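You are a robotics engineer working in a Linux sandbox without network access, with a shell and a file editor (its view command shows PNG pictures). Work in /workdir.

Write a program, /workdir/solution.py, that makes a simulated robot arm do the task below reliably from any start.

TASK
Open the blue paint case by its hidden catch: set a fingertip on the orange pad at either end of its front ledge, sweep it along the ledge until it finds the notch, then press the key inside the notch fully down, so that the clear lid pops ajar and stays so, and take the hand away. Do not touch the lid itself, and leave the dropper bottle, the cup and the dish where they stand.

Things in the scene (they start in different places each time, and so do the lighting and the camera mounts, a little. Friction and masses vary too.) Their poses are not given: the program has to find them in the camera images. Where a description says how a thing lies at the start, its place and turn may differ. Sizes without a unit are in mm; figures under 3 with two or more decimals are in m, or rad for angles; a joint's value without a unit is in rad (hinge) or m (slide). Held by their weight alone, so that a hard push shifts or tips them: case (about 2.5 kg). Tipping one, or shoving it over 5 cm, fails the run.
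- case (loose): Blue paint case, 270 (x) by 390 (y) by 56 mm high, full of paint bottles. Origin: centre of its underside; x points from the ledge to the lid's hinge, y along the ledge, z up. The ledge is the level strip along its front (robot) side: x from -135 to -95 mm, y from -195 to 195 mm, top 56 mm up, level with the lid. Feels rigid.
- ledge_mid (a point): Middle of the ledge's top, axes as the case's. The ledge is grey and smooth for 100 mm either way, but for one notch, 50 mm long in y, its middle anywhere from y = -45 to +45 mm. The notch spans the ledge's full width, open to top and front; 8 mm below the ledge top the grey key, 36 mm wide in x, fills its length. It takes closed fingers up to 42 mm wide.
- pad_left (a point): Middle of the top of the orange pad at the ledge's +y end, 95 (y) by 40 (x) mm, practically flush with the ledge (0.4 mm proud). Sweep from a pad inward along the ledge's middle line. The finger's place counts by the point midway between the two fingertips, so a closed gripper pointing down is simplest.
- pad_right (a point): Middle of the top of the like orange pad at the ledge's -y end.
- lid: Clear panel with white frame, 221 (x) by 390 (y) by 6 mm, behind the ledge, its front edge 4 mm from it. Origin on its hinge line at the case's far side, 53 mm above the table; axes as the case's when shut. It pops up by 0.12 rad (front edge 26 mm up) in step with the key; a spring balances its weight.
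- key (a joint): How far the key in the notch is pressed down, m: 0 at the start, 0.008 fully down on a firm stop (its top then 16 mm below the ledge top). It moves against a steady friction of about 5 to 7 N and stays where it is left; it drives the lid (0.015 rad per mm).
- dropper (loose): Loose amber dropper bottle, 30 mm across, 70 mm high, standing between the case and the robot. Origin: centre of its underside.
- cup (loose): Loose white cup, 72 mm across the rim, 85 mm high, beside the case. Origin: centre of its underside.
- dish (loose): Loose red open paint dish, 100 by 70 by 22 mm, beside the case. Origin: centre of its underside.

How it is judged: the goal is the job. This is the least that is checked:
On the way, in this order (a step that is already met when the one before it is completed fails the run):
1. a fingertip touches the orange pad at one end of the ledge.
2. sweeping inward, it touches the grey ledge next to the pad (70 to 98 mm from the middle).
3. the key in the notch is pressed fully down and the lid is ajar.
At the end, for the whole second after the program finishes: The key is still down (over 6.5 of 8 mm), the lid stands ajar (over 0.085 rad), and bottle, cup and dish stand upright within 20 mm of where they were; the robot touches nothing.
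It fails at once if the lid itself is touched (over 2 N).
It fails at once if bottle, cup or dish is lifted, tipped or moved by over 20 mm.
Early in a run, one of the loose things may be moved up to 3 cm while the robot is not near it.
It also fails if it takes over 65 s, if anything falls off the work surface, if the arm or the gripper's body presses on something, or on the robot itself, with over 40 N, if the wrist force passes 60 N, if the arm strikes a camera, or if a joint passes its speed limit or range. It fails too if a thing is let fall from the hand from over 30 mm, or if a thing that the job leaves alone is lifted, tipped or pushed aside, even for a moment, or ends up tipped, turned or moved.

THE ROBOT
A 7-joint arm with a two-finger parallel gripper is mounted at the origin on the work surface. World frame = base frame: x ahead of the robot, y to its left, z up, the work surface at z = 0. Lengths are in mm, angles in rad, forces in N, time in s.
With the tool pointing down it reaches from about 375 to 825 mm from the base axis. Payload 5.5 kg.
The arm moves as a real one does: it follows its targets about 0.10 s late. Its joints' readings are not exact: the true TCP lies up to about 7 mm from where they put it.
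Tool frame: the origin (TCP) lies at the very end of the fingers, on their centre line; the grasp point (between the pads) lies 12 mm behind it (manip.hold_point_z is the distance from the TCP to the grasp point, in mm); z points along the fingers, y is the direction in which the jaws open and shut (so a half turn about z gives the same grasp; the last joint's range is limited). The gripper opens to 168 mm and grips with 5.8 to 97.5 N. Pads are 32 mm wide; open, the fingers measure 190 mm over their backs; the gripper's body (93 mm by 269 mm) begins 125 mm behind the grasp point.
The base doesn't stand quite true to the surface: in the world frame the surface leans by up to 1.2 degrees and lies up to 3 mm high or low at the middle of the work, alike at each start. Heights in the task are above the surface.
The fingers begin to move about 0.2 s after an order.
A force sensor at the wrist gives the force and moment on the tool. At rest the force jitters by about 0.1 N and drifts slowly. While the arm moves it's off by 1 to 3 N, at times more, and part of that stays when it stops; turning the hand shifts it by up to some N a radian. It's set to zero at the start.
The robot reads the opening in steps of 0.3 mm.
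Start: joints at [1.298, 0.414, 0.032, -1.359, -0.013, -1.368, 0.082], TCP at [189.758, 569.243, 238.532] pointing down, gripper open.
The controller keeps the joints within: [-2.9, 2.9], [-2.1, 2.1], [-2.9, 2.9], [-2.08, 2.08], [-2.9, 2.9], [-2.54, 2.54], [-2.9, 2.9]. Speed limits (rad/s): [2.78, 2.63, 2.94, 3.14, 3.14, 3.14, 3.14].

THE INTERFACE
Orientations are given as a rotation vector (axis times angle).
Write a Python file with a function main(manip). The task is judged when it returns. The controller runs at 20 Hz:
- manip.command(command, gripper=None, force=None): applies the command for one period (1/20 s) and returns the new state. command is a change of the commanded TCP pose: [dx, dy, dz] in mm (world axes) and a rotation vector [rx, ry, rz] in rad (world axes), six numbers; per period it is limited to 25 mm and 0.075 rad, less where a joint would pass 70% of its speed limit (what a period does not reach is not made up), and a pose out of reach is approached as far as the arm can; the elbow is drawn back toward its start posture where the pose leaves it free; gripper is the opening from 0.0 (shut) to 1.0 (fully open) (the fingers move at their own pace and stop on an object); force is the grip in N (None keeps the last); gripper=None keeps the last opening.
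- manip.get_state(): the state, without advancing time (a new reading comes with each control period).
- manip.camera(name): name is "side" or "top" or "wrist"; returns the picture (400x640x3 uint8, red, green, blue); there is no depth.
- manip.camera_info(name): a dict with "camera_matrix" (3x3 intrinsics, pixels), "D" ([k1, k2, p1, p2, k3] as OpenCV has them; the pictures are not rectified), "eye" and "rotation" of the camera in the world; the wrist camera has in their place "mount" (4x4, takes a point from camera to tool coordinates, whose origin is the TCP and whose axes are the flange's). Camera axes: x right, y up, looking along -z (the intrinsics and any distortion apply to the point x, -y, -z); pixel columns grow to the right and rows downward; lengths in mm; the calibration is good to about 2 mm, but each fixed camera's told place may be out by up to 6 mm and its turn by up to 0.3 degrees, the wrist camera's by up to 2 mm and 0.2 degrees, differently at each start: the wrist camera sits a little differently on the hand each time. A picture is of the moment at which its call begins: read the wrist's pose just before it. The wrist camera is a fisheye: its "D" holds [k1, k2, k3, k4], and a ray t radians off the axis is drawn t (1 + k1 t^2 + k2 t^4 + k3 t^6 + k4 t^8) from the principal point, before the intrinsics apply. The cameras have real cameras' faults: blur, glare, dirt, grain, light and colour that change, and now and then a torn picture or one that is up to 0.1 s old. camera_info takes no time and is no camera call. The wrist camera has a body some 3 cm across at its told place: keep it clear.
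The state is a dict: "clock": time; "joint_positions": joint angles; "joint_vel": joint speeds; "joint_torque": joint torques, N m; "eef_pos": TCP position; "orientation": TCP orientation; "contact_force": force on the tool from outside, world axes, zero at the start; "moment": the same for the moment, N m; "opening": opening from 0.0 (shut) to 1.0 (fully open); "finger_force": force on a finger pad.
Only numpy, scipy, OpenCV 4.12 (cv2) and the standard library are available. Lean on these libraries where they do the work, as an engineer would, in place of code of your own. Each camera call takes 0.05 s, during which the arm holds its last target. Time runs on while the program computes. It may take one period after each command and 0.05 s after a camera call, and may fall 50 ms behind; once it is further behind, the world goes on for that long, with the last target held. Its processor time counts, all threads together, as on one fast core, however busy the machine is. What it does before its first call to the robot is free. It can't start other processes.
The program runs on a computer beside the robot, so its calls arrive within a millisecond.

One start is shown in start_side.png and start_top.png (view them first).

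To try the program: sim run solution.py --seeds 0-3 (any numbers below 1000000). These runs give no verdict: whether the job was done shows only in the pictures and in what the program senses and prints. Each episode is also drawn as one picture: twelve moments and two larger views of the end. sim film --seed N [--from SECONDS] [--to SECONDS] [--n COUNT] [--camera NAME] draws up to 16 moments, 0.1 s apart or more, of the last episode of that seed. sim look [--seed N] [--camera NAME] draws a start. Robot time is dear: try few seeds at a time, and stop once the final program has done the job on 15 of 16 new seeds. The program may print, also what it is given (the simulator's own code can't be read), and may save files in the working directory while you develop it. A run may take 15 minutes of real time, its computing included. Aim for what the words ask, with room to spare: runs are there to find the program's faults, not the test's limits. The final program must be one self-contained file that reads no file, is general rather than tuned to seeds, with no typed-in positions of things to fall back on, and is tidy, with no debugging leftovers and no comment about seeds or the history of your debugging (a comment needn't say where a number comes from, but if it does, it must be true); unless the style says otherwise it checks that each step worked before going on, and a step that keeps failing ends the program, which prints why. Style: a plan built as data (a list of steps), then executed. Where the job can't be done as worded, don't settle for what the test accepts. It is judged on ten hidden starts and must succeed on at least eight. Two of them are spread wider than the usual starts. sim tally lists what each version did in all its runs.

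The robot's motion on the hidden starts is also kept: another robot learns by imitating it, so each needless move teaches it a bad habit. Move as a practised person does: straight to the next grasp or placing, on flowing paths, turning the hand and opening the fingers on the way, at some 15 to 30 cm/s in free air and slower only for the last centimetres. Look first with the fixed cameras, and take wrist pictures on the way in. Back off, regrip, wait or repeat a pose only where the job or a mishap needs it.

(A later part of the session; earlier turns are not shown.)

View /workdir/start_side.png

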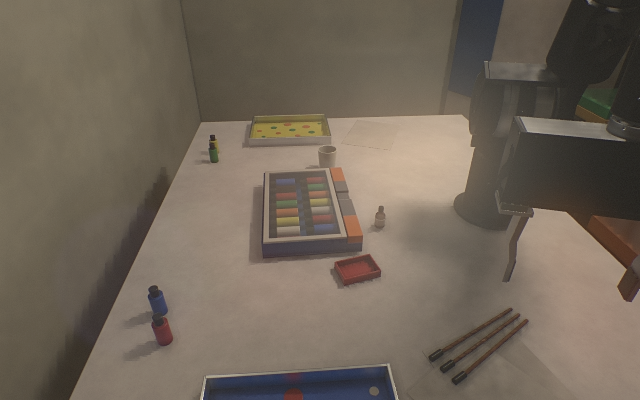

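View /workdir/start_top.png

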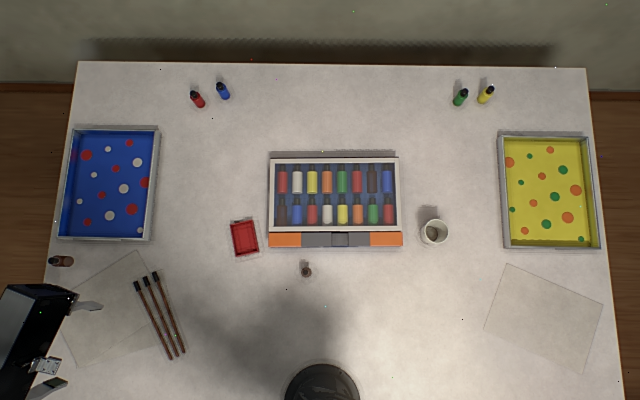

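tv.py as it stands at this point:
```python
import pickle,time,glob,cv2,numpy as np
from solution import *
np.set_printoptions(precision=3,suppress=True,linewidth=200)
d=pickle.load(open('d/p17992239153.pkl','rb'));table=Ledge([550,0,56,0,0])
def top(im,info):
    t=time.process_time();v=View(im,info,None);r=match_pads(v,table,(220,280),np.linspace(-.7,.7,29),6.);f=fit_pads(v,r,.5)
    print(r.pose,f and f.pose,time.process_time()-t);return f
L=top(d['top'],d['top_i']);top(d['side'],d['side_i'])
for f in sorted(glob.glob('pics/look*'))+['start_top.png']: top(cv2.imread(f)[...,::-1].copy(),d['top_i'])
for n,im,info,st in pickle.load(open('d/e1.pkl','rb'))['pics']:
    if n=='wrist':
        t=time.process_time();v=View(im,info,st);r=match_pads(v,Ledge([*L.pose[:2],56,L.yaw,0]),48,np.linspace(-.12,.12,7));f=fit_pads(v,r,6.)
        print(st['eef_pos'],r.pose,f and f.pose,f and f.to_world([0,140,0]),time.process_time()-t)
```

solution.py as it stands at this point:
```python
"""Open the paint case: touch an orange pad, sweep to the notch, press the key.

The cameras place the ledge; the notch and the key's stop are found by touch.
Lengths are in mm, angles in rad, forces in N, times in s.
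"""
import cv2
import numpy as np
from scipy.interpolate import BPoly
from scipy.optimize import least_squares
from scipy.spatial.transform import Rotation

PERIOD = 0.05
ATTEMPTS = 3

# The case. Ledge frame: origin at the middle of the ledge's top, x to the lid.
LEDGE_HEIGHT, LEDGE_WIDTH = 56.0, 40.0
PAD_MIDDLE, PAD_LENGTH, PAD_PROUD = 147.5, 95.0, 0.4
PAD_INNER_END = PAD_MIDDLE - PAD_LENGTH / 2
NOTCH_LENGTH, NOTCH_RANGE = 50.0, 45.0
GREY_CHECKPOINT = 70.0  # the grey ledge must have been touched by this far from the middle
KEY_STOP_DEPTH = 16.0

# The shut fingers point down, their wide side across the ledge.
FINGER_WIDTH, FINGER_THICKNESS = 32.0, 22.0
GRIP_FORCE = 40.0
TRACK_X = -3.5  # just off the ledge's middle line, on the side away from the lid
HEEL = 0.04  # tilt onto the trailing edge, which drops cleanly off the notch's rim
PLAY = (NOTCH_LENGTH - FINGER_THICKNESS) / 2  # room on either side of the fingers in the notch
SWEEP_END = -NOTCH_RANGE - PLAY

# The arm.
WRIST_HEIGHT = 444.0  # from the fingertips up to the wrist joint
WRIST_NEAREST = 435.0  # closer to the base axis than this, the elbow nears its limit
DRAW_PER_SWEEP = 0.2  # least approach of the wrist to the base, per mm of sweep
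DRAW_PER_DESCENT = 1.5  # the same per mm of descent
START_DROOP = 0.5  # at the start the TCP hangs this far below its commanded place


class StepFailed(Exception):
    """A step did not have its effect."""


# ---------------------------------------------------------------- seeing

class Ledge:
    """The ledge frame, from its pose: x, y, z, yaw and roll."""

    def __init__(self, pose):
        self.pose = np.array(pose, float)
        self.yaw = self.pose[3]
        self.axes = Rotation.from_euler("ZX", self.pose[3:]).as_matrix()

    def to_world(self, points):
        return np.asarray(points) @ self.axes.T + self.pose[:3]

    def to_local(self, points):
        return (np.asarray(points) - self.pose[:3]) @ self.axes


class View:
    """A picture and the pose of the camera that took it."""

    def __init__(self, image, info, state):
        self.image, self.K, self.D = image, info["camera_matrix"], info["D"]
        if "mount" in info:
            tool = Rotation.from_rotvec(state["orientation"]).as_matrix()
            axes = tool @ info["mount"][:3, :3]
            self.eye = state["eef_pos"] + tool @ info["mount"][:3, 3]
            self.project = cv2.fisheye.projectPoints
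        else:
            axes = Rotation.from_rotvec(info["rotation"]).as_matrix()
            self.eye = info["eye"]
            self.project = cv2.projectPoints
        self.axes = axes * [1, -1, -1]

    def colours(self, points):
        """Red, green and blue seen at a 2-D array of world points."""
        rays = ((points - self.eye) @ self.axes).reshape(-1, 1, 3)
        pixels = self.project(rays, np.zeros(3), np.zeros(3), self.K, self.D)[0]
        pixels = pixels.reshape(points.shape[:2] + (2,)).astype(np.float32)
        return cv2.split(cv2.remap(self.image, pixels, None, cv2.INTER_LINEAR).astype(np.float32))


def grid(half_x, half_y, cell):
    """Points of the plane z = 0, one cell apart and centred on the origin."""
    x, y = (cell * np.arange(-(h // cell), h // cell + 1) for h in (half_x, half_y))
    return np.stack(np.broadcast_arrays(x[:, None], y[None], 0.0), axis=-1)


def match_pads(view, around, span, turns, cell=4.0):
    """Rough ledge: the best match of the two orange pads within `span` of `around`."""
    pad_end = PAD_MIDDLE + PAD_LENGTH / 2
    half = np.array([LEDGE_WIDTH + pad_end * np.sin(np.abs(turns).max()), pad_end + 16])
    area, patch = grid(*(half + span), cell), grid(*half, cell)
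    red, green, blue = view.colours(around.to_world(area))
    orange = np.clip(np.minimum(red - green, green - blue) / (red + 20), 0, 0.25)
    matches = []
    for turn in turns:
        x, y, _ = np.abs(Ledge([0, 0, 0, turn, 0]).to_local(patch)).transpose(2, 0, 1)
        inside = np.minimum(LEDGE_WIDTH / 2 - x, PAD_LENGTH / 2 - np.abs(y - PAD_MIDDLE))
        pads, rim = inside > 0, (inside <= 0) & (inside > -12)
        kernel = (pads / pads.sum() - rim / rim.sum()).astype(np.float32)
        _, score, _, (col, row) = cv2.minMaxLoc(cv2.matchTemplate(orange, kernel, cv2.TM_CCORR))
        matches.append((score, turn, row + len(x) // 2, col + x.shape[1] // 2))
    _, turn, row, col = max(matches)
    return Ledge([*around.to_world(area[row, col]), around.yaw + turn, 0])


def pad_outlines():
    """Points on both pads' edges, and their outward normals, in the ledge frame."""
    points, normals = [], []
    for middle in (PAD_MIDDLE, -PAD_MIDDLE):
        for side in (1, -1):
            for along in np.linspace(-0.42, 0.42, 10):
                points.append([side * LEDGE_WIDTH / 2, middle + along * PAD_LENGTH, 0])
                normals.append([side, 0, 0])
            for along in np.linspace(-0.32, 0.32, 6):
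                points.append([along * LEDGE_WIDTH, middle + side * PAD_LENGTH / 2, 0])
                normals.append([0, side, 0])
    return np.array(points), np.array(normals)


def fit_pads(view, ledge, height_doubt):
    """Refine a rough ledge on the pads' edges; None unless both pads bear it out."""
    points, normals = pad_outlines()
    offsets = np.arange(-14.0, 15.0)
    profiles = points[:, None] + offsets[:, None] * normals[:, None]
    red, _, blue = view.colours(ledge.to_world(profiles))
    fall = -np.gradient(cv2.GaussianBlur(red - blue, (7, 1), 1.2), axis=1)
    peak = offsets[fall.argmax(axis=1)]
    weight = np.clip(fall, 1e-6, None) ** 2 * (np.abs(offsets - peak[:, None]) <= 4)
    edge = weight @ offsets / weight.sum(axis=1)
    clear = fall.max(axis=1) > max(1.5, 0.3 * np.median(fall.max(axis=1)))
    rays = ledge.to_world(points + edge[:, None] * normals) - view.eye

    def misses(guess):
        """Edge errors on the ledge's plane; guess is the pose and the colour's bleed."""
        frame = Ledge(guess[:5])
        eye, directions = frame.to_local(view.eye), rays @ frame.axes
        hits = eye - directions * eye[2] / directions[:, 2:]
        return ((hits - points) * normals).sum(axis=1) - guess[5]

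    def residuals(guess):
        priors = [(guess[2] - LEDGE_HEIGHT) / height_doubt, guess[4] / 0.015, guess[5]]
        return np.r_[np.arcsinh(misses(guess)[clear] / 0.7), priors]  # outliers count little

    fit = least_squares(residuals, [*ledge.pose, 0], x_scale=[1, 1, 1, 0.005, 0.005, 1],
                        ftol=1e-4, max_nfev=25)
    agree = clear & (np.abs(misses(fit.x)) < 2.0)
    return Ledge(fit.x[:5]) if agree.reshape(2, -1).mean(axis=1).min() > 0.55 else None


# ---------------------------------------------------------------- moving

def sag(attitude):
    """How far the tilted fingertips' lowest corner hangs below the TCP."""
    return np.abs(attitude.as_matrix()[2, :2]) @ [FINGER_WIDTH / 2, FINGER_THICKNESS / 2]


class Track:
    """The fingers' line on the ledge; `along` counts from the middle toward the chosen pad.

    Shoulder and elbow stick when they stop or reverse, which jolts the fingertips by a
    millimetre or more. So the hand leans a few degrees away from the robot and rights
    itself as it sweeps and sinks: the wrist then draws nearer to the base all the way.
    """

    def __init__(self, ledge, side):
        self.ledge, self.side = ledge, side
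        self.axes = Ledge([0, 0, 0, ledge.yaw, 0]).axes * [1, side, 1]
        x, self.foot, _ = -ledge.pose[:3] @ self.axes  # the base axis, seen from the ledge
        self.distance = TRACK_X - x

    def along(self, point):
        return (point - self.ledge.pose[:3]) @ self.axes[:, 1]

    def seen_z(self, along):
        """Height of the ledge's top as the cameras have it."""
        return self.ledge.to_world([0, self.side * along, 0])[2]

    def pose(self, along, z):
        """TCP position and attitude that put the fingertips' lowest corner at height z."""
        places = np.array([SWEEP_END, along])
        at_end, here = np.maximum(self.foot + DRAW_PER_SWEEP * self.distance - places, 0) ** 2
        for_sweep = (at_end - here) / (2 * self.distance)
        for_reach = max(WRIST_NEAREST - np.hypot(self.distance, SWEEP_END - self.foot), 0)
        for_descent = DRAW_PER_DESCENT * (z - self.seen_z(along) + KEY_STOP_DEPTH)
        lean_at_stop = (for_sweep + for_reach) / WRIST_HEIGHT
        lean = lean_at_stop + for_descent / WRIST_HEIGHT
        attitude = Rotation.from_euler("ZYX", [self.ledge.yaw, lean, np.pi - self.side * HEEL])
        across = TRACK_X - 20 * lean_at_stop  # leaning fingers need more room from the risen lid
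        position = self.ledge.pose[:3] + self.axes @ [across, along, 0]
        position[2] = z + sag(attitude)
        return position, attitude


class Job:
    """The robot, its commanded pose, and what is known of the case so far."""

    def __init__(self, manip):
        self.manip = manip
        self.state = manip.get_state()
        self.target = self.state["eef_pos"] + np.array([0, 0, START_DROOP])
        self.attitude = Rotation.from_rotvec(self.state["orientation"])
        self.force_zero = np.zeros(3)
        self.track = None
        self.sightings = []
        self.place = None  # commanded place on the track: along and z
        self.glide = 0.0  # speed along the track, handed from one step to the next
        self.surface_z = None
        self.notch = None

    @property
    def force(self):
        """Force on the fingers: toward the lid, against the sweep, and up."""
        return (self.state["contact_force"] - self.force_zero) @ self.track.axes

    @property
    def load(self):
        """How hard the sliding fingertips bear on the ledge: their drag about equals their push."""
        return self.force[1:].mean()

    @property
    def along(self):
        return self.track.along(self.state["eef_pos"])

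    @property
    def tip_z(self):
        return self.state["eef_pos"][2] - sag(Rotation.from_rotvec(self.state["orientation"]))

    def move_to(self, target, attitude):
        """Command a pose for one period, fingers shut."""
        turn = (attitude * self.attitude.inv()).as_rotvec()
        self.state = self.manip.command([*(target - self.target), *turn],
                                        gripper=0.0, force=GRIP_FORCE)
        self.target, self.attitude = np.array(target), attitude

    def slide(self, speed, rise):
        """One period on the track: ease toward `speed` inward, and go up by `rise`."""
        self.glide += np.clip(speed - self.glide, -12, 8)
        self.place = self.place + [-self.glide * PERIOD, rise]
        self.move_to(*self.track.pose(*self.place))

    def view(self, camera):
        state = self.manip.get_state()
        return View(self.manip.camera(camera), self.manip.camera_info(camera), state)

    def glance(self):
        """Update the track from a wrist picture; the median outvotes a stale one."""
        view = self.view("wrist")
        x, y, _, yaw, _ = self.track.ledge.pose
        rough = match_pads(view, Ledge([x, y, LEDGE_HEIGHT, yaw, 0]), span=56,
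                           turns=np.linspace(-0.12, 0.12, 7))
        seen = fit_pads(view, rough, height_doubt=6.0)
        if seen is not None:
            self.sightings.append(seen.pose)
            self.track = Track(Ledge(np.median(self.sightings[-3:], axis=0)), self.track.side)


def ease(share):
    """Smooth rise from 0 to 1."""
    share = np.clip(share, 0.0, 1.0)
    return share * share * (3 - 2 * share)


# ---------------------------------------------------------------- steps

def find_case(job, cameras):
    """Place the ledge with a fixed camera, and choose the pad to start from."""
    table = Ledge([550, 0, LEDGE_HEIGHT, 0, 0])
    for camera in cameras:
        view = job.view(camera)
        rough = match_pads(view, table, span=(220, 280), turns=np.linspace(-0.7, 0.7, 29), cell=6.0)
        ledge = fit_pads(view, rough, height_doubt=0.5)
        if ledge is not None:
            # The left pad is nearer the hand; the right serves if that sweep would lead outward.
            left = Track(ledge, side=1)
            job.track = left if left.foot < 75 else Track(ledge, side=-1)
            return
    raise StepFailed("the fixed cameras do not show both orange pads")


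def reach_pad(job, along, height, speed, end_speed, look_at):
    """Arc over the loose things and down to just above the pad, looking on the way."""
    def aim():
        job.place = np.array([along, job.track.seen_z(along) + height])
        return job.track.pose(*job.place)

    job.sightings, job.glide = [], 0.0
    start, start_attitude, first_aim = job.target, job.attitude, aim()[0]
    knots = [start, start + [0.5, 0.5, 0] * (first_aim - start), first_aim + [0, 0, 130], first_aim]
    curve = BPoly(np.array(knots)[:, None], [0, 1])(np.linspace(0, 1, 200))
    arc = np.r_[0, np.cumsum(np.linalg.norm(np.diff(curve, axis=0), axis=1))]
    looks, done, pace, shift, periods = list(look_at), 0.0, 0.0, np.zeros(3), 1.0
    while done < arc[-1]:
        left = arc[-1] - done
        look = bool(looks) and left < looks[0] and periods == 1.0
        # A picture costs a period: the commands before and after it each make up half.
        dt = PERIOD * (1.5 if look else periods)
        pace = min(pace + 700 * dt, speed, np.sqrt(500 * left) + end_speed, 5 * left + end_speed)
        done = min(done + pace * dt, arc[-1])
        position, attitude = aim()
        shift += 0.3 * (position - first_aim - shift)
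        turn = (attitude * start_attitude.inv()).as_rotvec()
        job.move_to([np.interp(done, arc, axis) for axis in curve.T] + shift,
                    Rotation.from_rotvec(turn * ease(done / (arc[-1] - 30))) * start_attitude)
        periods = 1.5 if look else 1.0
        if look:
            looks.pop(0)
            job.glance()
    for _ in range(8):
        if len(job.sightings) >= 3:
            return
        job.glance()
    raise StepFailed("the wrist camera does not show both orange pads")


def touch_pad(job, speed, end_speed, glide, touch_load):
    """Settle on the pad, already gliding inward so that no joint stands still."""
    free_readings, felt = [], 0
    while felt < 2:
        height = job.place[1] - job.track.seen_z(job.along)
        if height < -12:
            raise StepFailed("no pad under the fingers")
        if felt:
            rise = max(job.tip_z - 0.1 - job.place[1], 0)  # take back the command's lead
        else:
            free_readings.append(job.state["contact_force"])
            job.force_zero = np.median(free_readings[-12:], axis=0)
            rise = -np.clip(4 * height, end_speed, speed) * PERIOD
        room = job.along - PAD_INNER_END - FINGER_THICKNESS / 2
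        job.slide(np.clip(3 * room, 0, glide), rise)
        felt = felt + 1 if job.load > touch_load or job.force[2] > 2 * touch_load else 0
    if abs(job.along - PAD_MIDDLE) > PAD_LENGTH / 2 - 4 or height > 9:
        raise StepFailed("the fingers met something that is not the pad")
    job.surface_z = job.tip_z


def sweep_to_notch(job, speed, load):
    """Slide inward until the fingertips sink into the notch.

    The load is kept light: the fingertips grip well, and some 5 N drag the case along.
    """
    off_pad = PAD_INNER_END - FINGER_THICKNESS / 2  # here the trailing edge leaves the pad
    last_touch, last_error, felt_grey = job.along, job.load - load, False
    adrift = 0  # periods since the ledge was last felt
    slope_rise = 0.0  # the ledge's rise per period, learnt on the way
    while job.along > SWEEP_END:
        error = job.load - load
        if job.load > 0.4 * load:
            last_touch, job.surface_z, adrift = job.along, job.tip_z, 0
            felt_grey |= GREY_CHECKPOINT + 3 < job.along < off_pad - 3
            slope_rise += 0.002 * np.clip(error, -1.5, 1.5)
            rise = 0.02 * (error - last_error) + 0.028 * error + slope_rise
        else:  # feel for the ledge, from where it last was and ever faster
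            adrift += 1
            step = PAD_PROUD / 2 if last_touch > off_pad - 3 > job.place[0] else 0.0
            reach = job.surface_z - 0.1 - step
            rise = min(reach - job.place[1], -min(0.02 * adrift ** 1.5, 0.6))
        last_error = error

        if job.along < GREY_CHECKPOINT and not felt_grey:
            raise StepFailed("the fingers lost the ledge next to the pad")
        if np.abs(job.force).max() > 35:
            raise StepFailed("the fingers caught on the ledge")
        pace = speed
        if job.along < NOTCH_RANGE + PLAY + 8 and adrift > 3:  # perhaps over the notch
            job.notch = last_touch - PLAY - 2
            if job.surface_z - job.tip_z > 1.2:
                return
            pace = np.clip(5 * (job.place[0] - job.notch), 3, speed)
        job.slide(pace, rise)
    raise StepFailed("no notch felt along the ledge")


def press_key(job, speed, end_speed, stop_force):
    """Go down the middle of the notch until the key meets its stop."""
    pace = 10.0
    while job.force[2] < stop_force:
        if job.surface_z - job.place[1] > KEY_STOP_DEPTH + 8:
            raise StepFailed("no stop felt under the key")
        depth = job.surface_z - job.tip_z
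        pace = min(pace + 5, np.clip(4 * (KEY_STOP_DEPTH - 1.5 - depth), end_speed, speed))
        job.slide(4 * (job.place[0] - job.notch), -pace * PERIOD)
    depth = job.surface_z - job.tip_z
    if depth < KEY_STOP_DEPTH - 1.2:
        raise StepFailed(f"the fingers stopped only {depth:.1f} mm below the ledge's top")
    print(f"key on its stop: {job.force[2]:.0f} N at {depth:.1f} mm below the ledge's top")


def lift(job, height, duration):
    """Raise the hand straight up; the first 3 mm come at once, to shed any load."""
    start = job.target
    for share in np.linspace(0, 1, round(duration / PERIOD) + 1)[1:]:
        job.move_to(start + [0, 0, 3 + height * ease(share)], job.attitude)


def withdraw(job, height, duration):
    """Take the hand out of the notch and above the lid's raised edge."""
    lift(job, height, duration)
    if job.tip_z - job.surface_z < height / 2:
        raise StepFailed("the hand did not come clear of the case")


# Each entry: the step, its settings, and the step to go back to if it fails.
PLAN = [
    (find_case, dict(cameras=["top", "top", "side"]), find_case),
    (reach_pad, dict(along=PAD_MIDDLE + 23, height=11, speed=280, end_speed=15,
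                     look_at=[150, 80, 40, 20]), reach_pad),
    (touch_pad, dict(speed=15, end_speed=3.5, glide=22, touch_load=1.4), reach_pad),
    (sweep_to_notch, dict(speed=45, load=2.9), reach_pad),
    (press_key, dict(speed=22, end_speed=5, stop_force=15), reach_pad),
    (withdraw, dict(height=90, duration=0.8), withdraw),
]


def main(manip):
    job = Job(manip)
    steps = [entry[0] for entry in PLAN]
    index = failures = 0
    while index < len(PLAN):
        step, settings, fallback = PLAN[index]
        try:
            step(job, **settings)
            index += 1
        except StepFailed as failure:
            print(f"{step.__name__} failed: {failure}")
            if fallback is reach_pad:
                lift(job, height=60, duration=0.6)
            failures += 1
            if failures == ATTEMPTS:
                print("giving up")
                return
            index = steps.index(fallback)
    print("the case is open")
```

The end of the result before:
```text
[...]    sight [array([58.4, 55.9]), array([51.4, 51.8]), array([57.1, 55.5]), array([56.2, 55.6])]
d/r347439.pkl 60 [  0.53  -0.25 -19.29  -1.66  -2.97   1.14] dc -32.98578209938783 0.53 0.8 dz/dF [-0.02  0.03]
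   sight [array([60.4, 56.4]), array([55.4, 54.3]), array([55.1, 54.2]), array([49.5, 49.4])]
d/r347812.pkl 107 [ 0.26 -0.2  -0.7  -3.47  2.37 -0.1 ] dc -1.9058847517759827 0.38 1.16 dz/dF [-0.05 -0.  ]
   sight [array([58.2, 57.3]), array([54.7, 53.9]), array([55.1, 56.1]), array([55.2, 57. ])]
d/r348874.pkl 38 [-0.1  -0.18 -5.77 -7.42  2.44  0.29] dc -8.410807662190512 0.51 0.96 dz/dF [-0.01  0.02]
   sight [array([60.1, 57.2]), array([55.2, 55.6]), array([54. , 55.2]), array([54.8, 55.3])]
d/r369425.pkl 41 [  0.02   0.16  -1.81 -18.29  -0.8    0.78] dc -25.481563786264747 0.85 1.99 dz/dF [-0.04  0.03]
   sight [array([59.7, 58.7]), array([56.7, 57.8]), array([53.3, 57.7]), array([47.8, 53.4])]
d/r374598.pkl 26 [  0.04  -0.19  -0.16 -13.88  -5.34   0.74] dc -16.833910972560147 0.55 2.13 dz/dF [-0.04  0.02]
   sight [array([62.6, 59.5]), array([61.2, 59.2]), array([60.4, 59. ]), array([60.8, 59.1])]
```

```bash
cd /workdir; cp solution.py prev.py; python3 - <<'E'
s=open('solution.py').read()
def r(a,b):
    global s
    assert s.count(a)==1,a
    s=s.replace(a,b)
a=s.index("def sweep_to_notch");b=s.index("def press_key")
s=s[:a]+'''def ledge_slope(trail):
    """Rise per mm of sweep over the last places felt; drawn toward level while they are few."""
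    along, z = (np.array(trail[-24:]) - np.mean(trail[-24:], axis=0)).T
    return np.clip(-(along @ z) / (along @ along + 60), -0.035, 0.035)


def sweep_to_notch(job, speed, load):
    """Slide inward until the fingertips sink into the notch.

    The load is kept light: the fingertips grip well, and some 6 N drag the case along.
    """
    off_pad = PAD_INNER_END - FINGER_THICKNESS / 2  # here the trailing edge leaves the pad
    trail = []  # places felt: along, and the grey ledge's height there
    last_touch, felt_grey = job.along, False
    adrift = 0  # periods since the ledge was last felt
    pad_step = PAD_PROUD  # what is left of the step down from the pad
    while job.along > SWEEP_END:
        adrift = 0 if job.load > TOUCHING else adrift + 1
        if not adrift or not trail:
            last_touch, job.surface_z = job.along, job.tip_z
            felt_grey |= GREY_CHECKPOINT + 2 < job.along < off_pad - 3
            proud = PAD_PROUD * (job.along > off_pad - 3)
            trail.append([job.along, job.tip_z + GIVE * job.force[2] - proud])
        if job.along < GREY_CHECKPOINT and not felt_grey:
            raise StepFailed("the fingers lost the ledge next to the pad")
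        if np.abs(job.force).max() > 35:
            raise StepFailed("the fingers caught on the ledge")

        pace = speed
        if job.along < NOTCH_RANGE + PLAY + 8 and adrift > 3:  # perhaps over the notch
            job.notch = last_touch - PLAY - 2
            if job.surface_z - job.tip_z > 1.2:
                return
            pace = np.clip(5 * (job.place[0] - job.notch), 3, speed)

        rise = ledge_slope(trail) * job.glide * PERIOD + LOAD_GAIN * (job.load - load)
        if job.place[0] < off_pad + 2:
            rise, pad_step = rise - 0.6 * pad_step, 0.4 * pad_step
        if adrift > 1:  # feel for the ledge, from where it last was and ever faster
            rise -= PULL * max(job.place[1] - job.surface_z, 0) + min(SEEK * (adrift - 2) ** 2, 0.6)
        job.slide(pace, rise)
    raise StepFailed("no notch felt along the ledge")


'''+s[b:]
r('''

class StepFailed''','''
# Contact.
TOUCHING = 1.0  # a smaller load may be the force sensor's error
GIVE = 0.025  # mm by which the fingertips seem to sink per N
LOAD_GAIN = 0.017  # mm per period for each N of excess load; about twice this rings
PULL=0.3
SEEK=0.01


class StepFailed''')
r("load=2.9","load=2.6")
open('solution.py','w').write(s)
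E
cat > fake.py <<'E'
import numpy as np,importlib,sys,io,contextlib
from scipy.spatial.transform import Rotation as Ro
class M:
    def __init__(s,S,seed):
        r=s.r=np.random.default_rng(seed);s.S=S
        s.slope=r.uniform(-.025,.025);s.z0=56+r.uniform(-3,4);s.notch=r.uniform(-45,45);s.mu=r.uniform(.45,1.3);s.yerr=r.uniform(-2,2)
        s.Kp=r.uniform(18,40);s.leak=r.uniform(-.1,.7);s.bias=r.uniform(-.5,.5);s.log=[];s.moved=0;s.lim=r.uniform(4.5,7)
        s.tr=S.Track(S.Ledge([480,0,56,0,0]),1);p,a=s.tr.pose(170,67);s.c=p.copy();s.a=a;s.y=s.yf=170.;s.z=s.zf=67.;s.v=0;s.I=0;s.N=0;s.q=[(170,67)]*7;s.t=0
    def get_state(s):
        a=s.a;return dict(eef_pos=np.array([s.c[0],s.y,s.z+s.S.sag(a)]),orientation=a.as_rotvec(),contact_force=np.array([0,min(s.mu*s.N,s.lim+.2*s.N),s.N+s.bias*min(1,max(0,(140-s.y)/100))])+s.r.normal(0,.35,3))
    def command(s,c,**k):
        s.c=s.c+c[:3];s.a=Ro.from_rotvec(c[3:])*s.a;y0=s.y
        for i in range(10):
            s.q.append((s.c[1],s.c[2]-s.S.sag(s.a)));yc,zc=s.q.pop(0);dt=.005
            s.y+=(yc-s.y)*dt/.05;vf=(zc-s.zf)/.07;s.zf+=vf*dt
            e=s.y+11+s.yerr;top=s.z0+s.slope*(140-s.y)-.4*(e<100)
            over=e<s.notch+25 and e-22>s.notch-25
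            s.N=40*max(0,top-16*over-s.z)+(5*(top-s.z>8) if over else 0)
            if s.N*np.hypot(1,s.mu)<3: s.I+=4.5*s.Kp*(s.zf-s.z)*dt
            else: s.I+=(-s.leak*s.Kp-s.I)*dt/1.5
            s.v+=(s.Kp*(s.zf-s.z)+s.I+s.N+.8*(vf-s.v))/.014*dt;s.z+=s.v*dt
        if s.mu*s.N>s.lim+.2*s.N: s.moved+=y0-s.y
        s.t+=.05;s.log.append((s.y,s.N,over));return s.get_state()
def run(S,n=60,**kw):
    R=[]
    for seed in range(n):
        m=M(S,seed);j=S.Job(m);j.target=m.c.copy();j.track=m.tr;j.place=np.array([170,67.]);ok=1
        try:
            with contextlib.redirect_stdout(io.StringIO()):
                for f,k,_ in S.PLAN[2:5]:
                    if f is S.sweep_to_notch: k={**k,**kw};i0=len(m.log)
                    f(j,**k)
                    if f is S.sweep_to_notch: i1=len(m.log)
        except S.StepFailed as e: ok=0;i1=len(m.log)
        L=np.array(m.log[i0:i1]);L=L[L[:,2]==0];g=(L[:,0]+m.yerr>70)&(L[:,0]+m.yerr<89)
        R.append((ok,L[3:,1].max(),(L[:,1]>.3).mean(),m.moved,(L[g,1]>1).sum(),abs(m.y+m.yerr-m.notch),m.t))
    R=np.array(R);return 'ok %.2f maxN %.1f/%.1f contact %.2f moved %.1f/%.1f greymin %d off %.1f t %.1f'%(R[:,0].mean(),R[:,1].mean(),R[:,1].max(),R[:,2].mean(),R[:,3].mean(),R[:,3].max(),R[:,4].min(),R[R[:,0]>0,5].max(),R[:,6].mean())
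if __name__=='__main__':
    import prev,solution as S
    print('prev',run(prev));print('new',run(S))
    for k,vs in dict(LOAD_GAIN=(.012,.022,.028),PULL=(0,.15,.5),SEEK=(.005,.02),GIVE=(0,.04)).items():
        o=getattr(S,k)
        for v in vs: setattr(S,k,v);print(k,v,run(S))
        setattr(S,k,o)
    for l in(2,2.3,3): print(l,run(S,load=l))
E
time python3 fake.py
```

```text
prev ok 1.00 maxN 5.1/8.5 contact 0.94 moved 0.9/20.3 greymin 2 off 6.9 t 5.9
new ok 0.98 maxN 6.1/59.8 contact 0.97 moved 1.0/16.7 greymin 3 off 1.9 t 6.0
LOAD_GAIN 0.012 ok 0.98 maxN 6.4/57.1 contact 0.97 moved 1.7/23.5 greymin 1 off 1.9 t 6.0
LOAD_GAIN 0.022 ok 0.98 maxN 6.1/62.7 contact 0.97 moved 0.9/7.9 greymin 3 off 1.9 t 6.0
LOAD_GAIN 0.028 ok 0.98 maxN 6.4/82.7 contact 0.97 moved 0.7/6.7 greymin 4 off 1.9 t 5.9
PULL 0 ok 0.98 maxN 6.1/57.4 contact 0.97 moved 1.1/19.0 greymin 2 off 1.9 t 6.0
PULL 0.15 ok 0.98 maxN 6.1/58.9 contact 0.97 moved 1.0/16.7 greymin 3 off 1.9 t 6.0
PULL 0.5 ok 0.98 maxN 6.1/60.5 contact 0.97 moved 1.1/16.7 greymin 3 off 1.9 t 6.0
SEEK 0.005 ok 0.98 maxN 5.9/49.7 contact 0.97 moved 1.0/16.7 greymin 2 off 1.9 t 6.0
SEEK 0.02 ok 0.98 maxN 7.6/142.6 contact 0.97 moved 1.3/16.7 greymin 3 off 1.9 t 5.9
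GIVE 0 ok 0.98 maxN 6.3/59.9 contact 0.96 moved 1.3/16.7 greymin 3 off 1.9 t 6.0
GIVE 0.04 ok 0.98 maxN 6.1/59.9 contact 0.97 moved 1.0/16.7 greymin 3 off 1.9 t 6.0
2 ok 0.98 maxN 4.8/7.2 contact 0.95 moved 1.0/10.1 greymin 2 off 5.0 t 5.9
2.3 ok 0.98 maxN 5.9/58.5 contact 0.96 moved 1.0/14.5 greymin 2 off 1.9 t 6.0
3 ok 0.98 maxN 6.6/61.6 contact 0.97 moved 1.2/19.0 greymin 3 off 1.9 t 6.0

real	0m23.066s
user	0m23.638s
sys	0m0.032s
```

```bash
cd /workdir; cat > f2.py <<'E'
from fake import *
import solution as S
for seed in range(200):
    m=M(S,seed);j=S.Job(m);j.target=m.c.copy();j.track=m.tr;j.place=np.array([170,67.])
    try:
        with contextlib.redirect_stdout(io.StringIO()):
            for f,k,_ in S.PLAN[2:5]: f(j,**k)
        if m.moved>8: print(seed,'moved',np.round([m.moved,m.slope,m.mu,m.lim,m.leak,m.bias,m.Kp],3))
    except S.StepFailed as e: print(seed,e,np.round([m.notch,m.bias,m.slope,m.mu],2),np.round(m.log[-18:],1)[:,:2].T)
E
python3 f2.py
```

```text
9 moved [1.6717e+01 1.9000e-02 1.1110e+00 4.5660e+00 5.8800e-01 4.1800e-01
 3.8138e+01]
42 the fingers stopped only 0.2 mm below the ledge's top [3.227e+01 2.900e-01 1.000e-02 1.040e+00] [[39.1 37.  35.4 34.3 33.7 33.2 32.9 32.6 32.  31.  29.7 28.  25.9 23.9
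  22.3 21.  20.  19.3]
 [ 0.   0.   0.   0.   0.   0.   0.   0.   0.   0.   0.   0.   0.   0.
   0.   0.   0.  59.8]]
61 moved [ 1.1668e+01 -6.0000e-03  1.0530e+00  4.9810e+00  6.9800e-01  4.4800e-01
  3.9940e+01]
84 moved [ 8.8890e+00  1.2000e-02  1.2010e+00  5.2070e+00  4.1900e-01 -2.1700e-01
  3.4172e+01]
134 moved [1.6717e+01 2.3000e-02 1.1130e+00 5.0050e+00 5.0100e-01 1.6000e-01
 3.5531e+01]
138 moved [ 9.1350e+00  4.0000e-03  1.2480e+00  4.7020e+00  4.2000e-01 -3.3100e-01
  3.1031e+01]
142 moved [ 9.0020e+00 -2.4000e-02  1.2670e+00  5.3740e+00  8.2000e-02 -2.4600e-01
  3.7982e+01]
176 moved [ 1.1760e+01  2.0000e-02  1.1890e+00  5.0320e+00  5.5600e-01 -3.1800e-01
  2.5916e+01]
197 moved [ 1.3325e+01  2.2000e-02  9.3600e-01  4.5200e+00  6.8600e-01 -4.7800e-01
  3.7473e+01]
```

```bash
cd /workdir; python3 - <<'E'
s=open('solution.py').read()
def r(a,b):
    global s
    assert s.count(a)==1,a
    s=s.replace(a,b)
r('''        adrift = 0 if job.load > TOUCHING else adrift + 1
''','''        near_notch = job.along < NOTCH_RANGE + PLAY + 8
        sunk = job.surface_z - job.tip_z if near_notch else 0.0
        felt = job.load > TOUCHING * (2 if near_notch and adrift > 1 else 1) and sunk < 0.7
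        adrift = 0 if felt else adrift + 1
''')
r("if not adrift or not trail:","if felt or not trail:")
r('''        if job.along < NOTCH_RANGE + PLAY + 8 and adrift > 3:  # perhaps over the notch
            job.notch = last_touch - PLAY - 2
            if job.surface_z - job.tip_z > 1.2:''','''        if near_notch and adrift > 3:  # perhaps over the notch: slow down to its middle
            job.notch = last_touch - PLAY - 1
            if sunk > 1.1:''')
r("TOUCHING = 1.0","TOUCHING = 0.9")
r("LOAD_GAIN = 0.017  # mm per period for each N of excess load; about twice this rings\nPULL=0.3\nSEEK=0.01\n","LOAD_GAIN = 0.02  # mm of rise per period for each N of excess load\n")
r("PULL * max","0.3 * max");r("SEEK * (adrift - 2) ** 2, 0.6","0.01 * (adrift - 2) ** 2, 0.6")
r("load=2.6","load=2.4")
open('solution.py','w').write(s)
E
python3 f2.py; python3 -c "
from fake import *
import solution as S
print(run(S,200))"
cat solution.py wrap.py > dev.py; sim run dev.py --seeds 6-9 | tee o.txt | grep -v drawn; python3 show.py $(awk '/ log /{print $2}' o.txt)
```

View /workdir/w.png

```text
134 moved [9.9860e+00 2.3000e-02 1.1130e+00 5.0050e+00 5.0100e-01 1.6000e-01
 3.5531e+01]
197 moved [ 8.8840e+00  2.2000e-02  9.3600e-01  4.5200e+00  6.8600e-01 -4.7800e-01
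  3.7473e+01]
ok 1.00 maxN 4.9/7.6 contact 0.96 moved 0.9/10.0 greymin 2 off 1.2 t 5.9
seed 6: ran (10.75 s)
  peaks (forces smoothed over 0.04 s; joint_speed as a share of its limit): {'wrist_N': 16.1, 'joint_speed': 0.22}
  printed:
    key on its stop: 16 N at 15.9 mm below the ledge's top
    the case is open
    log 374598
seed 7: ran (10.9 s)
  peaks (forces smoothed over 0.04 s; joint_speed as a share of its limit): {'wrist_N': 17.9, 'joint_speed': 0.19}
  printed:
    key on its stop: 19 N at 15.8 mm below the ledge's top
    the case is open
    log 334303
seed 8: ran (9.8 s)
  peaks (forces smoothed over 0.04 s; joint_speed as a share of its limit): {'wrist_N': 15.66, 'joint_speed': 0.19}
  printed:
    key on its stop: 15 N at 16.0 mm below the ledge's top
    the case is open
    log 369425
seed 9: ran (12.05 s)
  peaks (forces smoothed over 0.04 s; joint_speed as a share of its limit): {'wrist_N': 16.29, 'joint_speed': 0.24}
  printed:
    key on its stop: 16 N at 16.3 mm below the ledge's top
    the case is open
    log 347812
4 run
374598 ledge [444.92 -85.31  59.91  -2.88   0.33] top-wrist [-9.83 -5.22] n 4 foot 63 moved [-2.8  -2.16  0.25] q4 -1.92
    land [ -5.52 116.21  -1.91] sweep Fz mean 2.5 max 5.4 contact 0.91 press |Fxy| [2.02 6.17] notch 42.94916712011942 bias [ 0.06 -0.28  0.62]
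334303 ledge [458.74  97.55  54.98  -6.26  -0.51] top-wrist [-8.71 -5.73] n 4 foot -147 moved [-2.14 -1.13 -0.06] q4 -1.94
    land [ -3.27 144.65   0.8 ] sweep Fz mean 2.4 max 5.3 contact 0.93 press |Fxy| [2.64 5.  ] notch -18.943410086058478 bias [-0.02 -0.04  0.12]
369425 ledge [437.42  22.99  55.5    7.73  -0.83] top-wrist [-5.32 -6.94] n 4 foot 36 moved [-1.53 -0.86  0.08] q4 -1.95
    land [ -4.85 148.4    2.64] sweep Fz mean 2.3 max 5.3 contact 0.88 press |Fxy| [1.91 6.17] notch 35.03029582711649 bias [ 0.23 -0.05  0.03]
347812 ledge [521.21 -15.61  55.84   7.24  -0.17] top-wrist [1.93 2.46] n 4 foot 81 moved [2.08 1.57 0.02] q4 -1.80
    land [  -3.41 -160.88    6.52] sweep Fz mean 2.3 max 4.7 contact 0.95 press |Fxy| [2.39 6.17] notch -20.747659644448277 bias [-0.13  0.48  0.17]
```

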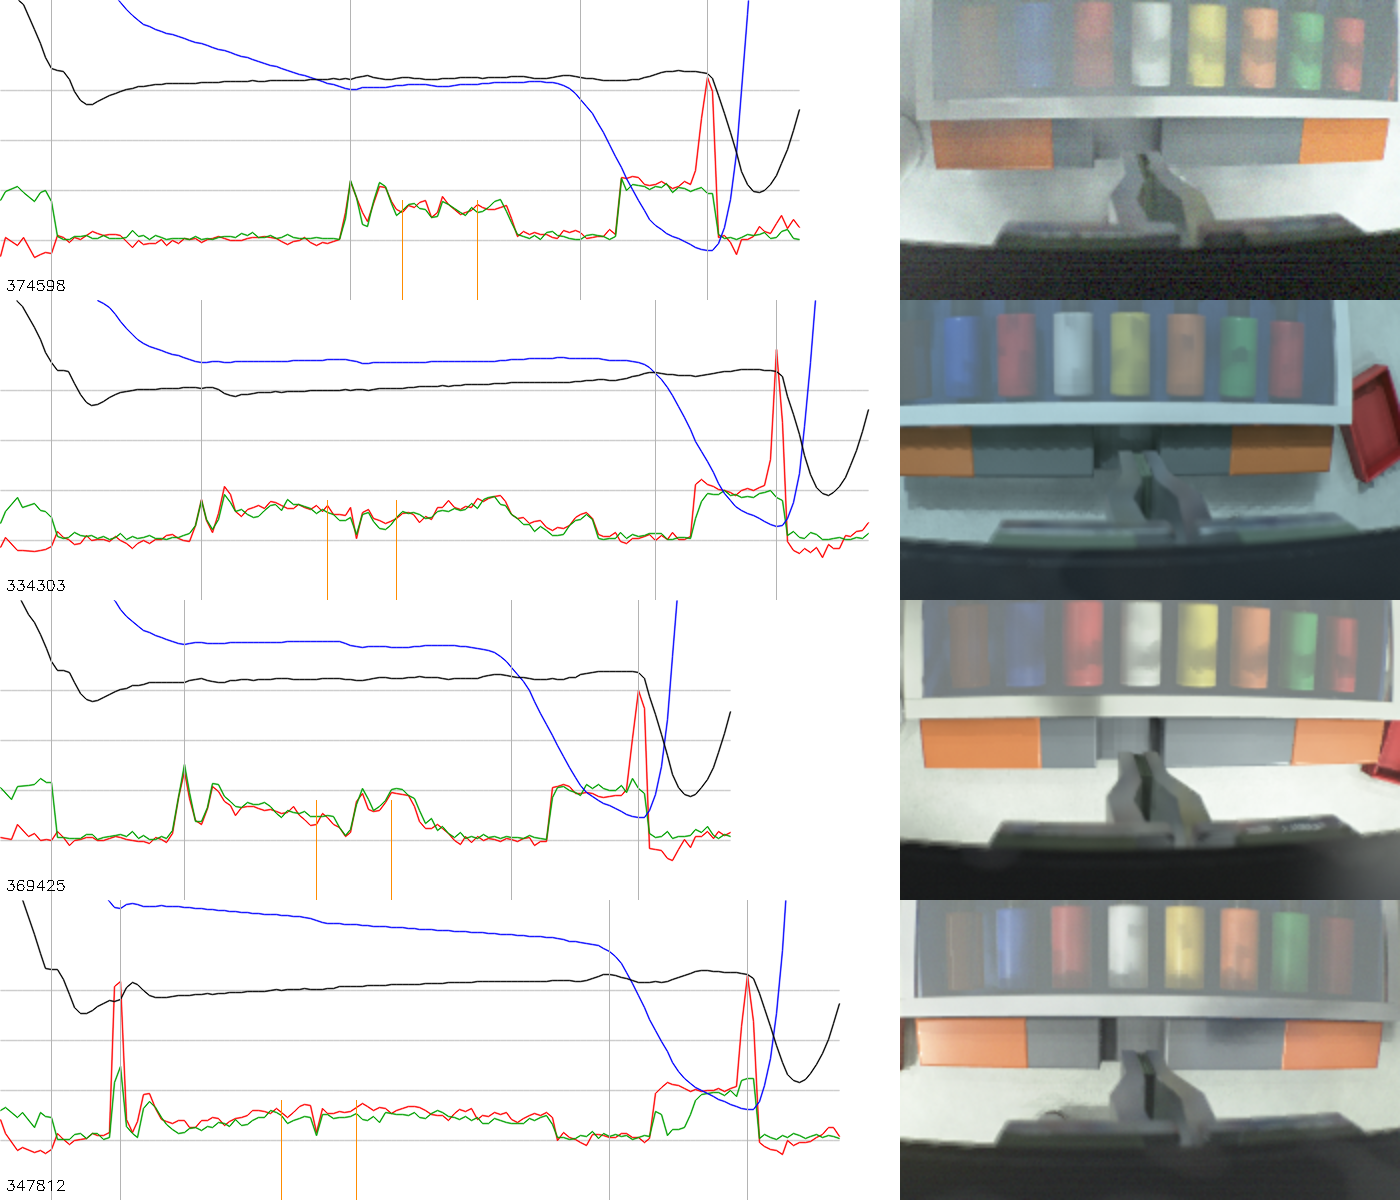

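```bash
cd /workdir; cat > pl.py <<'E'
import pickle,glob,numpy as np
from solution import *
np.set_printoptions(precision=4,suppress=True,linewidth=200)
A=[];B=[]
for f in sorted(glob.glob('d/r*.pkl')):
    l=pickle.load(open(f,'rb'));L=Ledge(l['st'][-1][3]);P=[]
    for k,c,s,p,f0 in l['st']:
        F=(s['contact_force']-f0)[2]
        if k[:5]=='sweep' and F>1.5:
            y=L.to_local(s['eef_pos'])[1]
            P.append([*s['eef_pos'][:2],s['eef_pos'][2]-sag(Rotation.from_rotvec(s['orientation']))+.025*F-.4*(abs(y)>88),L.to_world([0,y,0])[2]])
    A+=[P[1],P[len(P)//2],P[-1]]
A=np.array(A);X=np.c_[np.ones(len(A)),A[:,0]-500,A[:,1]];w=np.linalg.lstsq(X,A[:,2],rcond=None)[0];print(w)
print(np.c_[A[:,:3],A[:,2]-X@w,A[:,2]-A[:,3]][::3].round(1),(A[:,2]-X@w).std())
E
python3 pl.py
```

```text
[57.4287  0.0144 -0.0179]
[[ 470.8  238.6   52.9    0.2   -0.8]
 [ 452.3  150.9   54.2    0.1   -2.3]
 [ 581.   158.1   55.7   -0.1   -0.4]
 [ 504.1  277.1   52.8    0.3   -2.2]
 [ 539.  -172.2   60.9   -0.2    4.5]
 [ 491.2  222.6   53.8    0.5   -1. ]
 [ 476.7 -257.1   62.3    0.7   -1.3]
 [ 412.9  167.9   53.1   -0.    -0.2]
 [ 445.3   29.6   55.7   -0.4   -4.8]] 0.3220906229305578
```

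```bash
cd /workdir; python3 - <<'E'
s=open('solution.py').read()
def r(a,b):
    global s
    assert s.count(a)==1,a
    s=s.replace(a,b)
r('''
# Contact.
''','''
# The work surface in the base frame, calibrated by touch: z = level + lean . (x, y).
SURFACE_LEVEL, SURFACE_LEAN = -5.8, np.array([0.0144, -0.0179])

# Contact.
''')
r('''class Ledge:
''','''def ledge_z(point):
    """Height of a ledge's top at this place on the work surface."""
    return SURFACE_LEVEL + SURFACE_LEAN @ point[:2] + LEDGE_HEIGHT


class Ledge:
''')
r('''    def to_world(self, points):''','''    @classmethod
    def standing_at(cls, point, yaw):
        """The ledge of a case that stands flat on the work surface."""
        return cls([*point[:2], ledge_z(point), yaw, SURFACE_LEAN @ [-np.sin(yaw), np.cos(yaw)]])

    def to_world(self, points):''')
r("return Ledge([*around.to_world(area[row, col]), around.yaw + turn, 0])","return Ledge.standing_at(around.to_world(area[row, col]), around.yaw + turn)")
r('''        priors = [(guess[2] - LEDGE_HEIGHT) / height_doubt, guess[4] / 0.015, guess[5]]
''','''        change = guess[:5] - ledge.pose
        priors = [change[2] / height_doubt, change[4] / 0.008, guess[5]]
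''')
r("    return Ledge(fit.x[:5]) if agree.reshape(2, -1).mean(axis=1).min() > 0.55 else None","    if agree.reshape(2, -1).mean(axis=1).min() < 0.5:\n        return None\n    return Ledge.standing_at(fit.x[:2], fit.x[3])")
r('''        x, y, _, yaw, _ = self.track.ledge.pose
        rough = match_pads(view, Ledge([x, y, LEDGE_HEIGHT, yaw, 0]), span=56,
                           turns=np.linspace(-0.12, 0.12, 7))
        seen = fit_pads(view, rough, height_doubt=6.0)''','''        rough = match_pads(view, self.track.ledge, span=56, turns=np.linspace(-0.16, 0.16, 9))
        seen = fit_pads(view, rough, height_doubt=2.0)''')
r("table = Ledge([550, 0, LEDGE_HEIGHT, 0, 0])","table = Ledge.standing_at(np.array([550, 0]), yaw=0.0)")
r('''    def seen_z(self, along):
        """Height of the ledge's top as the cameras have it."""
        return self.ledge.to_world([0, self.side * along, 0])[2]''','''    def top(self, along):
        """Expected height of the ledge's top."""
        return ledge_z(self.ledge.to_world([0, self.side * along, 0]))''')
s=s.replace("seen_z","top")
r('''def ledge_slope(trail):
    """Rise per mm of sweep over the last places felt; drawn toward level while they are few."""
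    along, z = (np.array(trail[-24:]) - np.mean(trail[-24:], axis=0)).T
    return np.clip(-(along @ z) / (along @ along + 60), -0.035, 0.035)


''','')
r("    trail = []  # places felt: along, and the grey ledge's height there\n","    slope = job.track.top(0) - job.track.top(1)\n")
r("if felt or not trail:","if felt:")
r('''            proud = PAD_PROUD * (job.along > off_pad - 3)
            trail.append([job.along, job.tip_z + GIVE * job.force[2] - proud])
''','')
r("ledge_slope(trail)","slope")
r("GIVE = 0.025  # mm by which the fingertips seem to sink per N\n","")
r("or height > 9:","or height > 7:")
r("along=PAD_MIDDLE + 23, height=11","along=PAD_MIDDLE + 20, height=10")
r("load=2.4","load=2.3")
open('solution.py','w').write(s)
E
for s in $(seq 500 523); do sim look --seed $s --camera top >/dev/null; done
cat > tv.py <<'E'
import pickle,time,glob,cv2,numpy as np
import solution as S
from solution import *
np.set_printoptions(precision=1,suppress=True,linewidth=220)
d=pickle.load(open('d/p17992239153.pkl','rb'));table=Ledge.standing_at(np.array([550,0]),0.)
T=[]
for f in sorted(glob.glob('pics/look*')):
    im=cv2.imread(f);v=View(im[...,::-1].copy(),d['top_i'],None);r=match_pads(v,table,(220,280),np.linspace(-.7,.7,29),6.);g=fit_pads(v,r,.5)
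    print(g and (g.pose*[1,1,1,57.3,57.3])[[0,1,3]],end=' ')
    T.append(cv2.merge(v.colours((g or r).to_world(grid(50,230,2.))))[::-1,::-1,::-1].astype(np.uint8))
cv2.imwrite('m.png',np.vstack([np.hstack(T[i:i+5]) for i in range(0,30,5)]));print()
rng=np.random.default_rng(0)
for f in sorted(glob.glob('d/r*.pkl')):
    l=pickle.load(open(f,'rb'));L=Ledge(l['st'][-1][3]);L=Ledge.standing_at(L.pose[:2],L.yaw);o=[];o2=[]
    for n,im,info,st in [p for p in l['pics'] if p[0]=='wrist'][:4]:
        for out,img in((o,im),(o2,np.clip(cv2.GaussianBlur(im,(0,0),1.3)*[.4,.45,.5]+70+rng.normal(0,5,im.shape),0,255).astype(np.uint8))):
            v=View(img,info,st);A=Ledge.standing_at(L.pose[:2]+rng.uniform(-35,35,2),L.yaw+rng.uniform(-.1,.1))
            g=fit_pads(v,match_pads(v,A,56,np.linspace(-.16,.16,9)),2.)
            out.append([np.nan]*3 if g is None else [*L.to_local(g.pose[:3])[:2],(g.yaw-L.yaw)*57.3])
    print(f,np.array(o).T.ravel(),'| degraded x',np.array(o2)[:,0])
    n,im,info,st=l['pics'][-1]
E
python3 tv.py
```

View /workdir/m.png

```text
[472.6 114.4 -12.3] [ 504.6 -106.3    0.1] [483.  -11.7   3.4] [541.2 102.6  11.8] [486.7   1.1  -5.1] [ 447.2 -111.6   -0.8] [435.  -54.9 -10.3] [450.3 159.3   1. ] [439.1 -60.8  -4.5] [468.1  62.2  10. ] [464.6 200.1  -8.8] [ 480.  -146.7   -0.4] [502.8  26.4  -2.7] [449.9  30.3  -3. ] [457.1 -80.5   9.9] [458.   -2.6  -1.6] [438.2  22.8 -11.1] [459.3 103.7   3.6] [459.   57.4  -1.5] [466.8 -85.8  -5.6] [448.9 -11.5 -11.3] [428.2  25.3  -8.1] [543.8  17.7 -12.7] [420.6  77.2   2.4] [494.6 155.6  -5.8] [424.  -69.6  -4.9] [453.7  87.5  -9.5] [462.2 -14.1  -4.2] [557.2  81.   -0.7] [ 443.9 -106.6   -3.1] 
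d/r334303.pkl [-0.5 -0.4 -0.1 -0.2  3.   0.8 -0.2 -0.4  0.  -0.   0.1  0.2] | degraded x [-0.5 -0.3 -0.7  0.5]
d/r337460.pkl [ 0.1  0.  -0.1 -0.2  3.1  0.7 -0.1 -0.6  0.2  0.1  0.   0.1] | degraded x [ 0.7  0.1 -0.1  0.4]
d/r338505.pkl [-0.1  5.4 -0.2 -0.3  2.1 -1.9  0.2 -0.   0.2 -0.5  0.1  0.1] | degraded x [0.3 5.6 0.5 0.1]
d/r347439.pkl [-0.1 -0.1 -0.1  0.7  3.5  0.6 -0.2 -0.7  0.1  0.   0.  -0. ] | degraded x [-0.2  0.  -0.1  0.8]
d/r347812.pkl [ 2.1  0.8  0.2  0.   0.3 -0.2  0.   0.1  0.2  0.1  0.2  0. ] | degraded x [2.7 nan 0.5 1.1]
d/r348874.pkl [ 0.   0.  -0.1 -0.1  2.9  0.7 -0.1 -0.1  0.1  0.   0.   0. ] | degraded x [0.  0.4 0.7 0.1]
d/r361900.pkl [ 0.8  0.   1.2 -0.5  1.   0.6 -4.   0.  -0.   0.  -0.   0. ] | degraded x [1.2 0.3 0.9 0.2]
d/r369425.pkl [-0.3 -0.2 -0.3  0.6  2.   0.7 -0.1 -0.5  0.   0.   0.1  0.2] | degraded x [0.2 0.7 0.1 2.7]
d/r374598.pkl [-0.4 -0.3 -0.4 -0.1  2.8  0.8 -0.4 -0.4  0.3  0.1  0.1  0. ] | degraded x [-0.5 -0.4 -1.   0. ]
```

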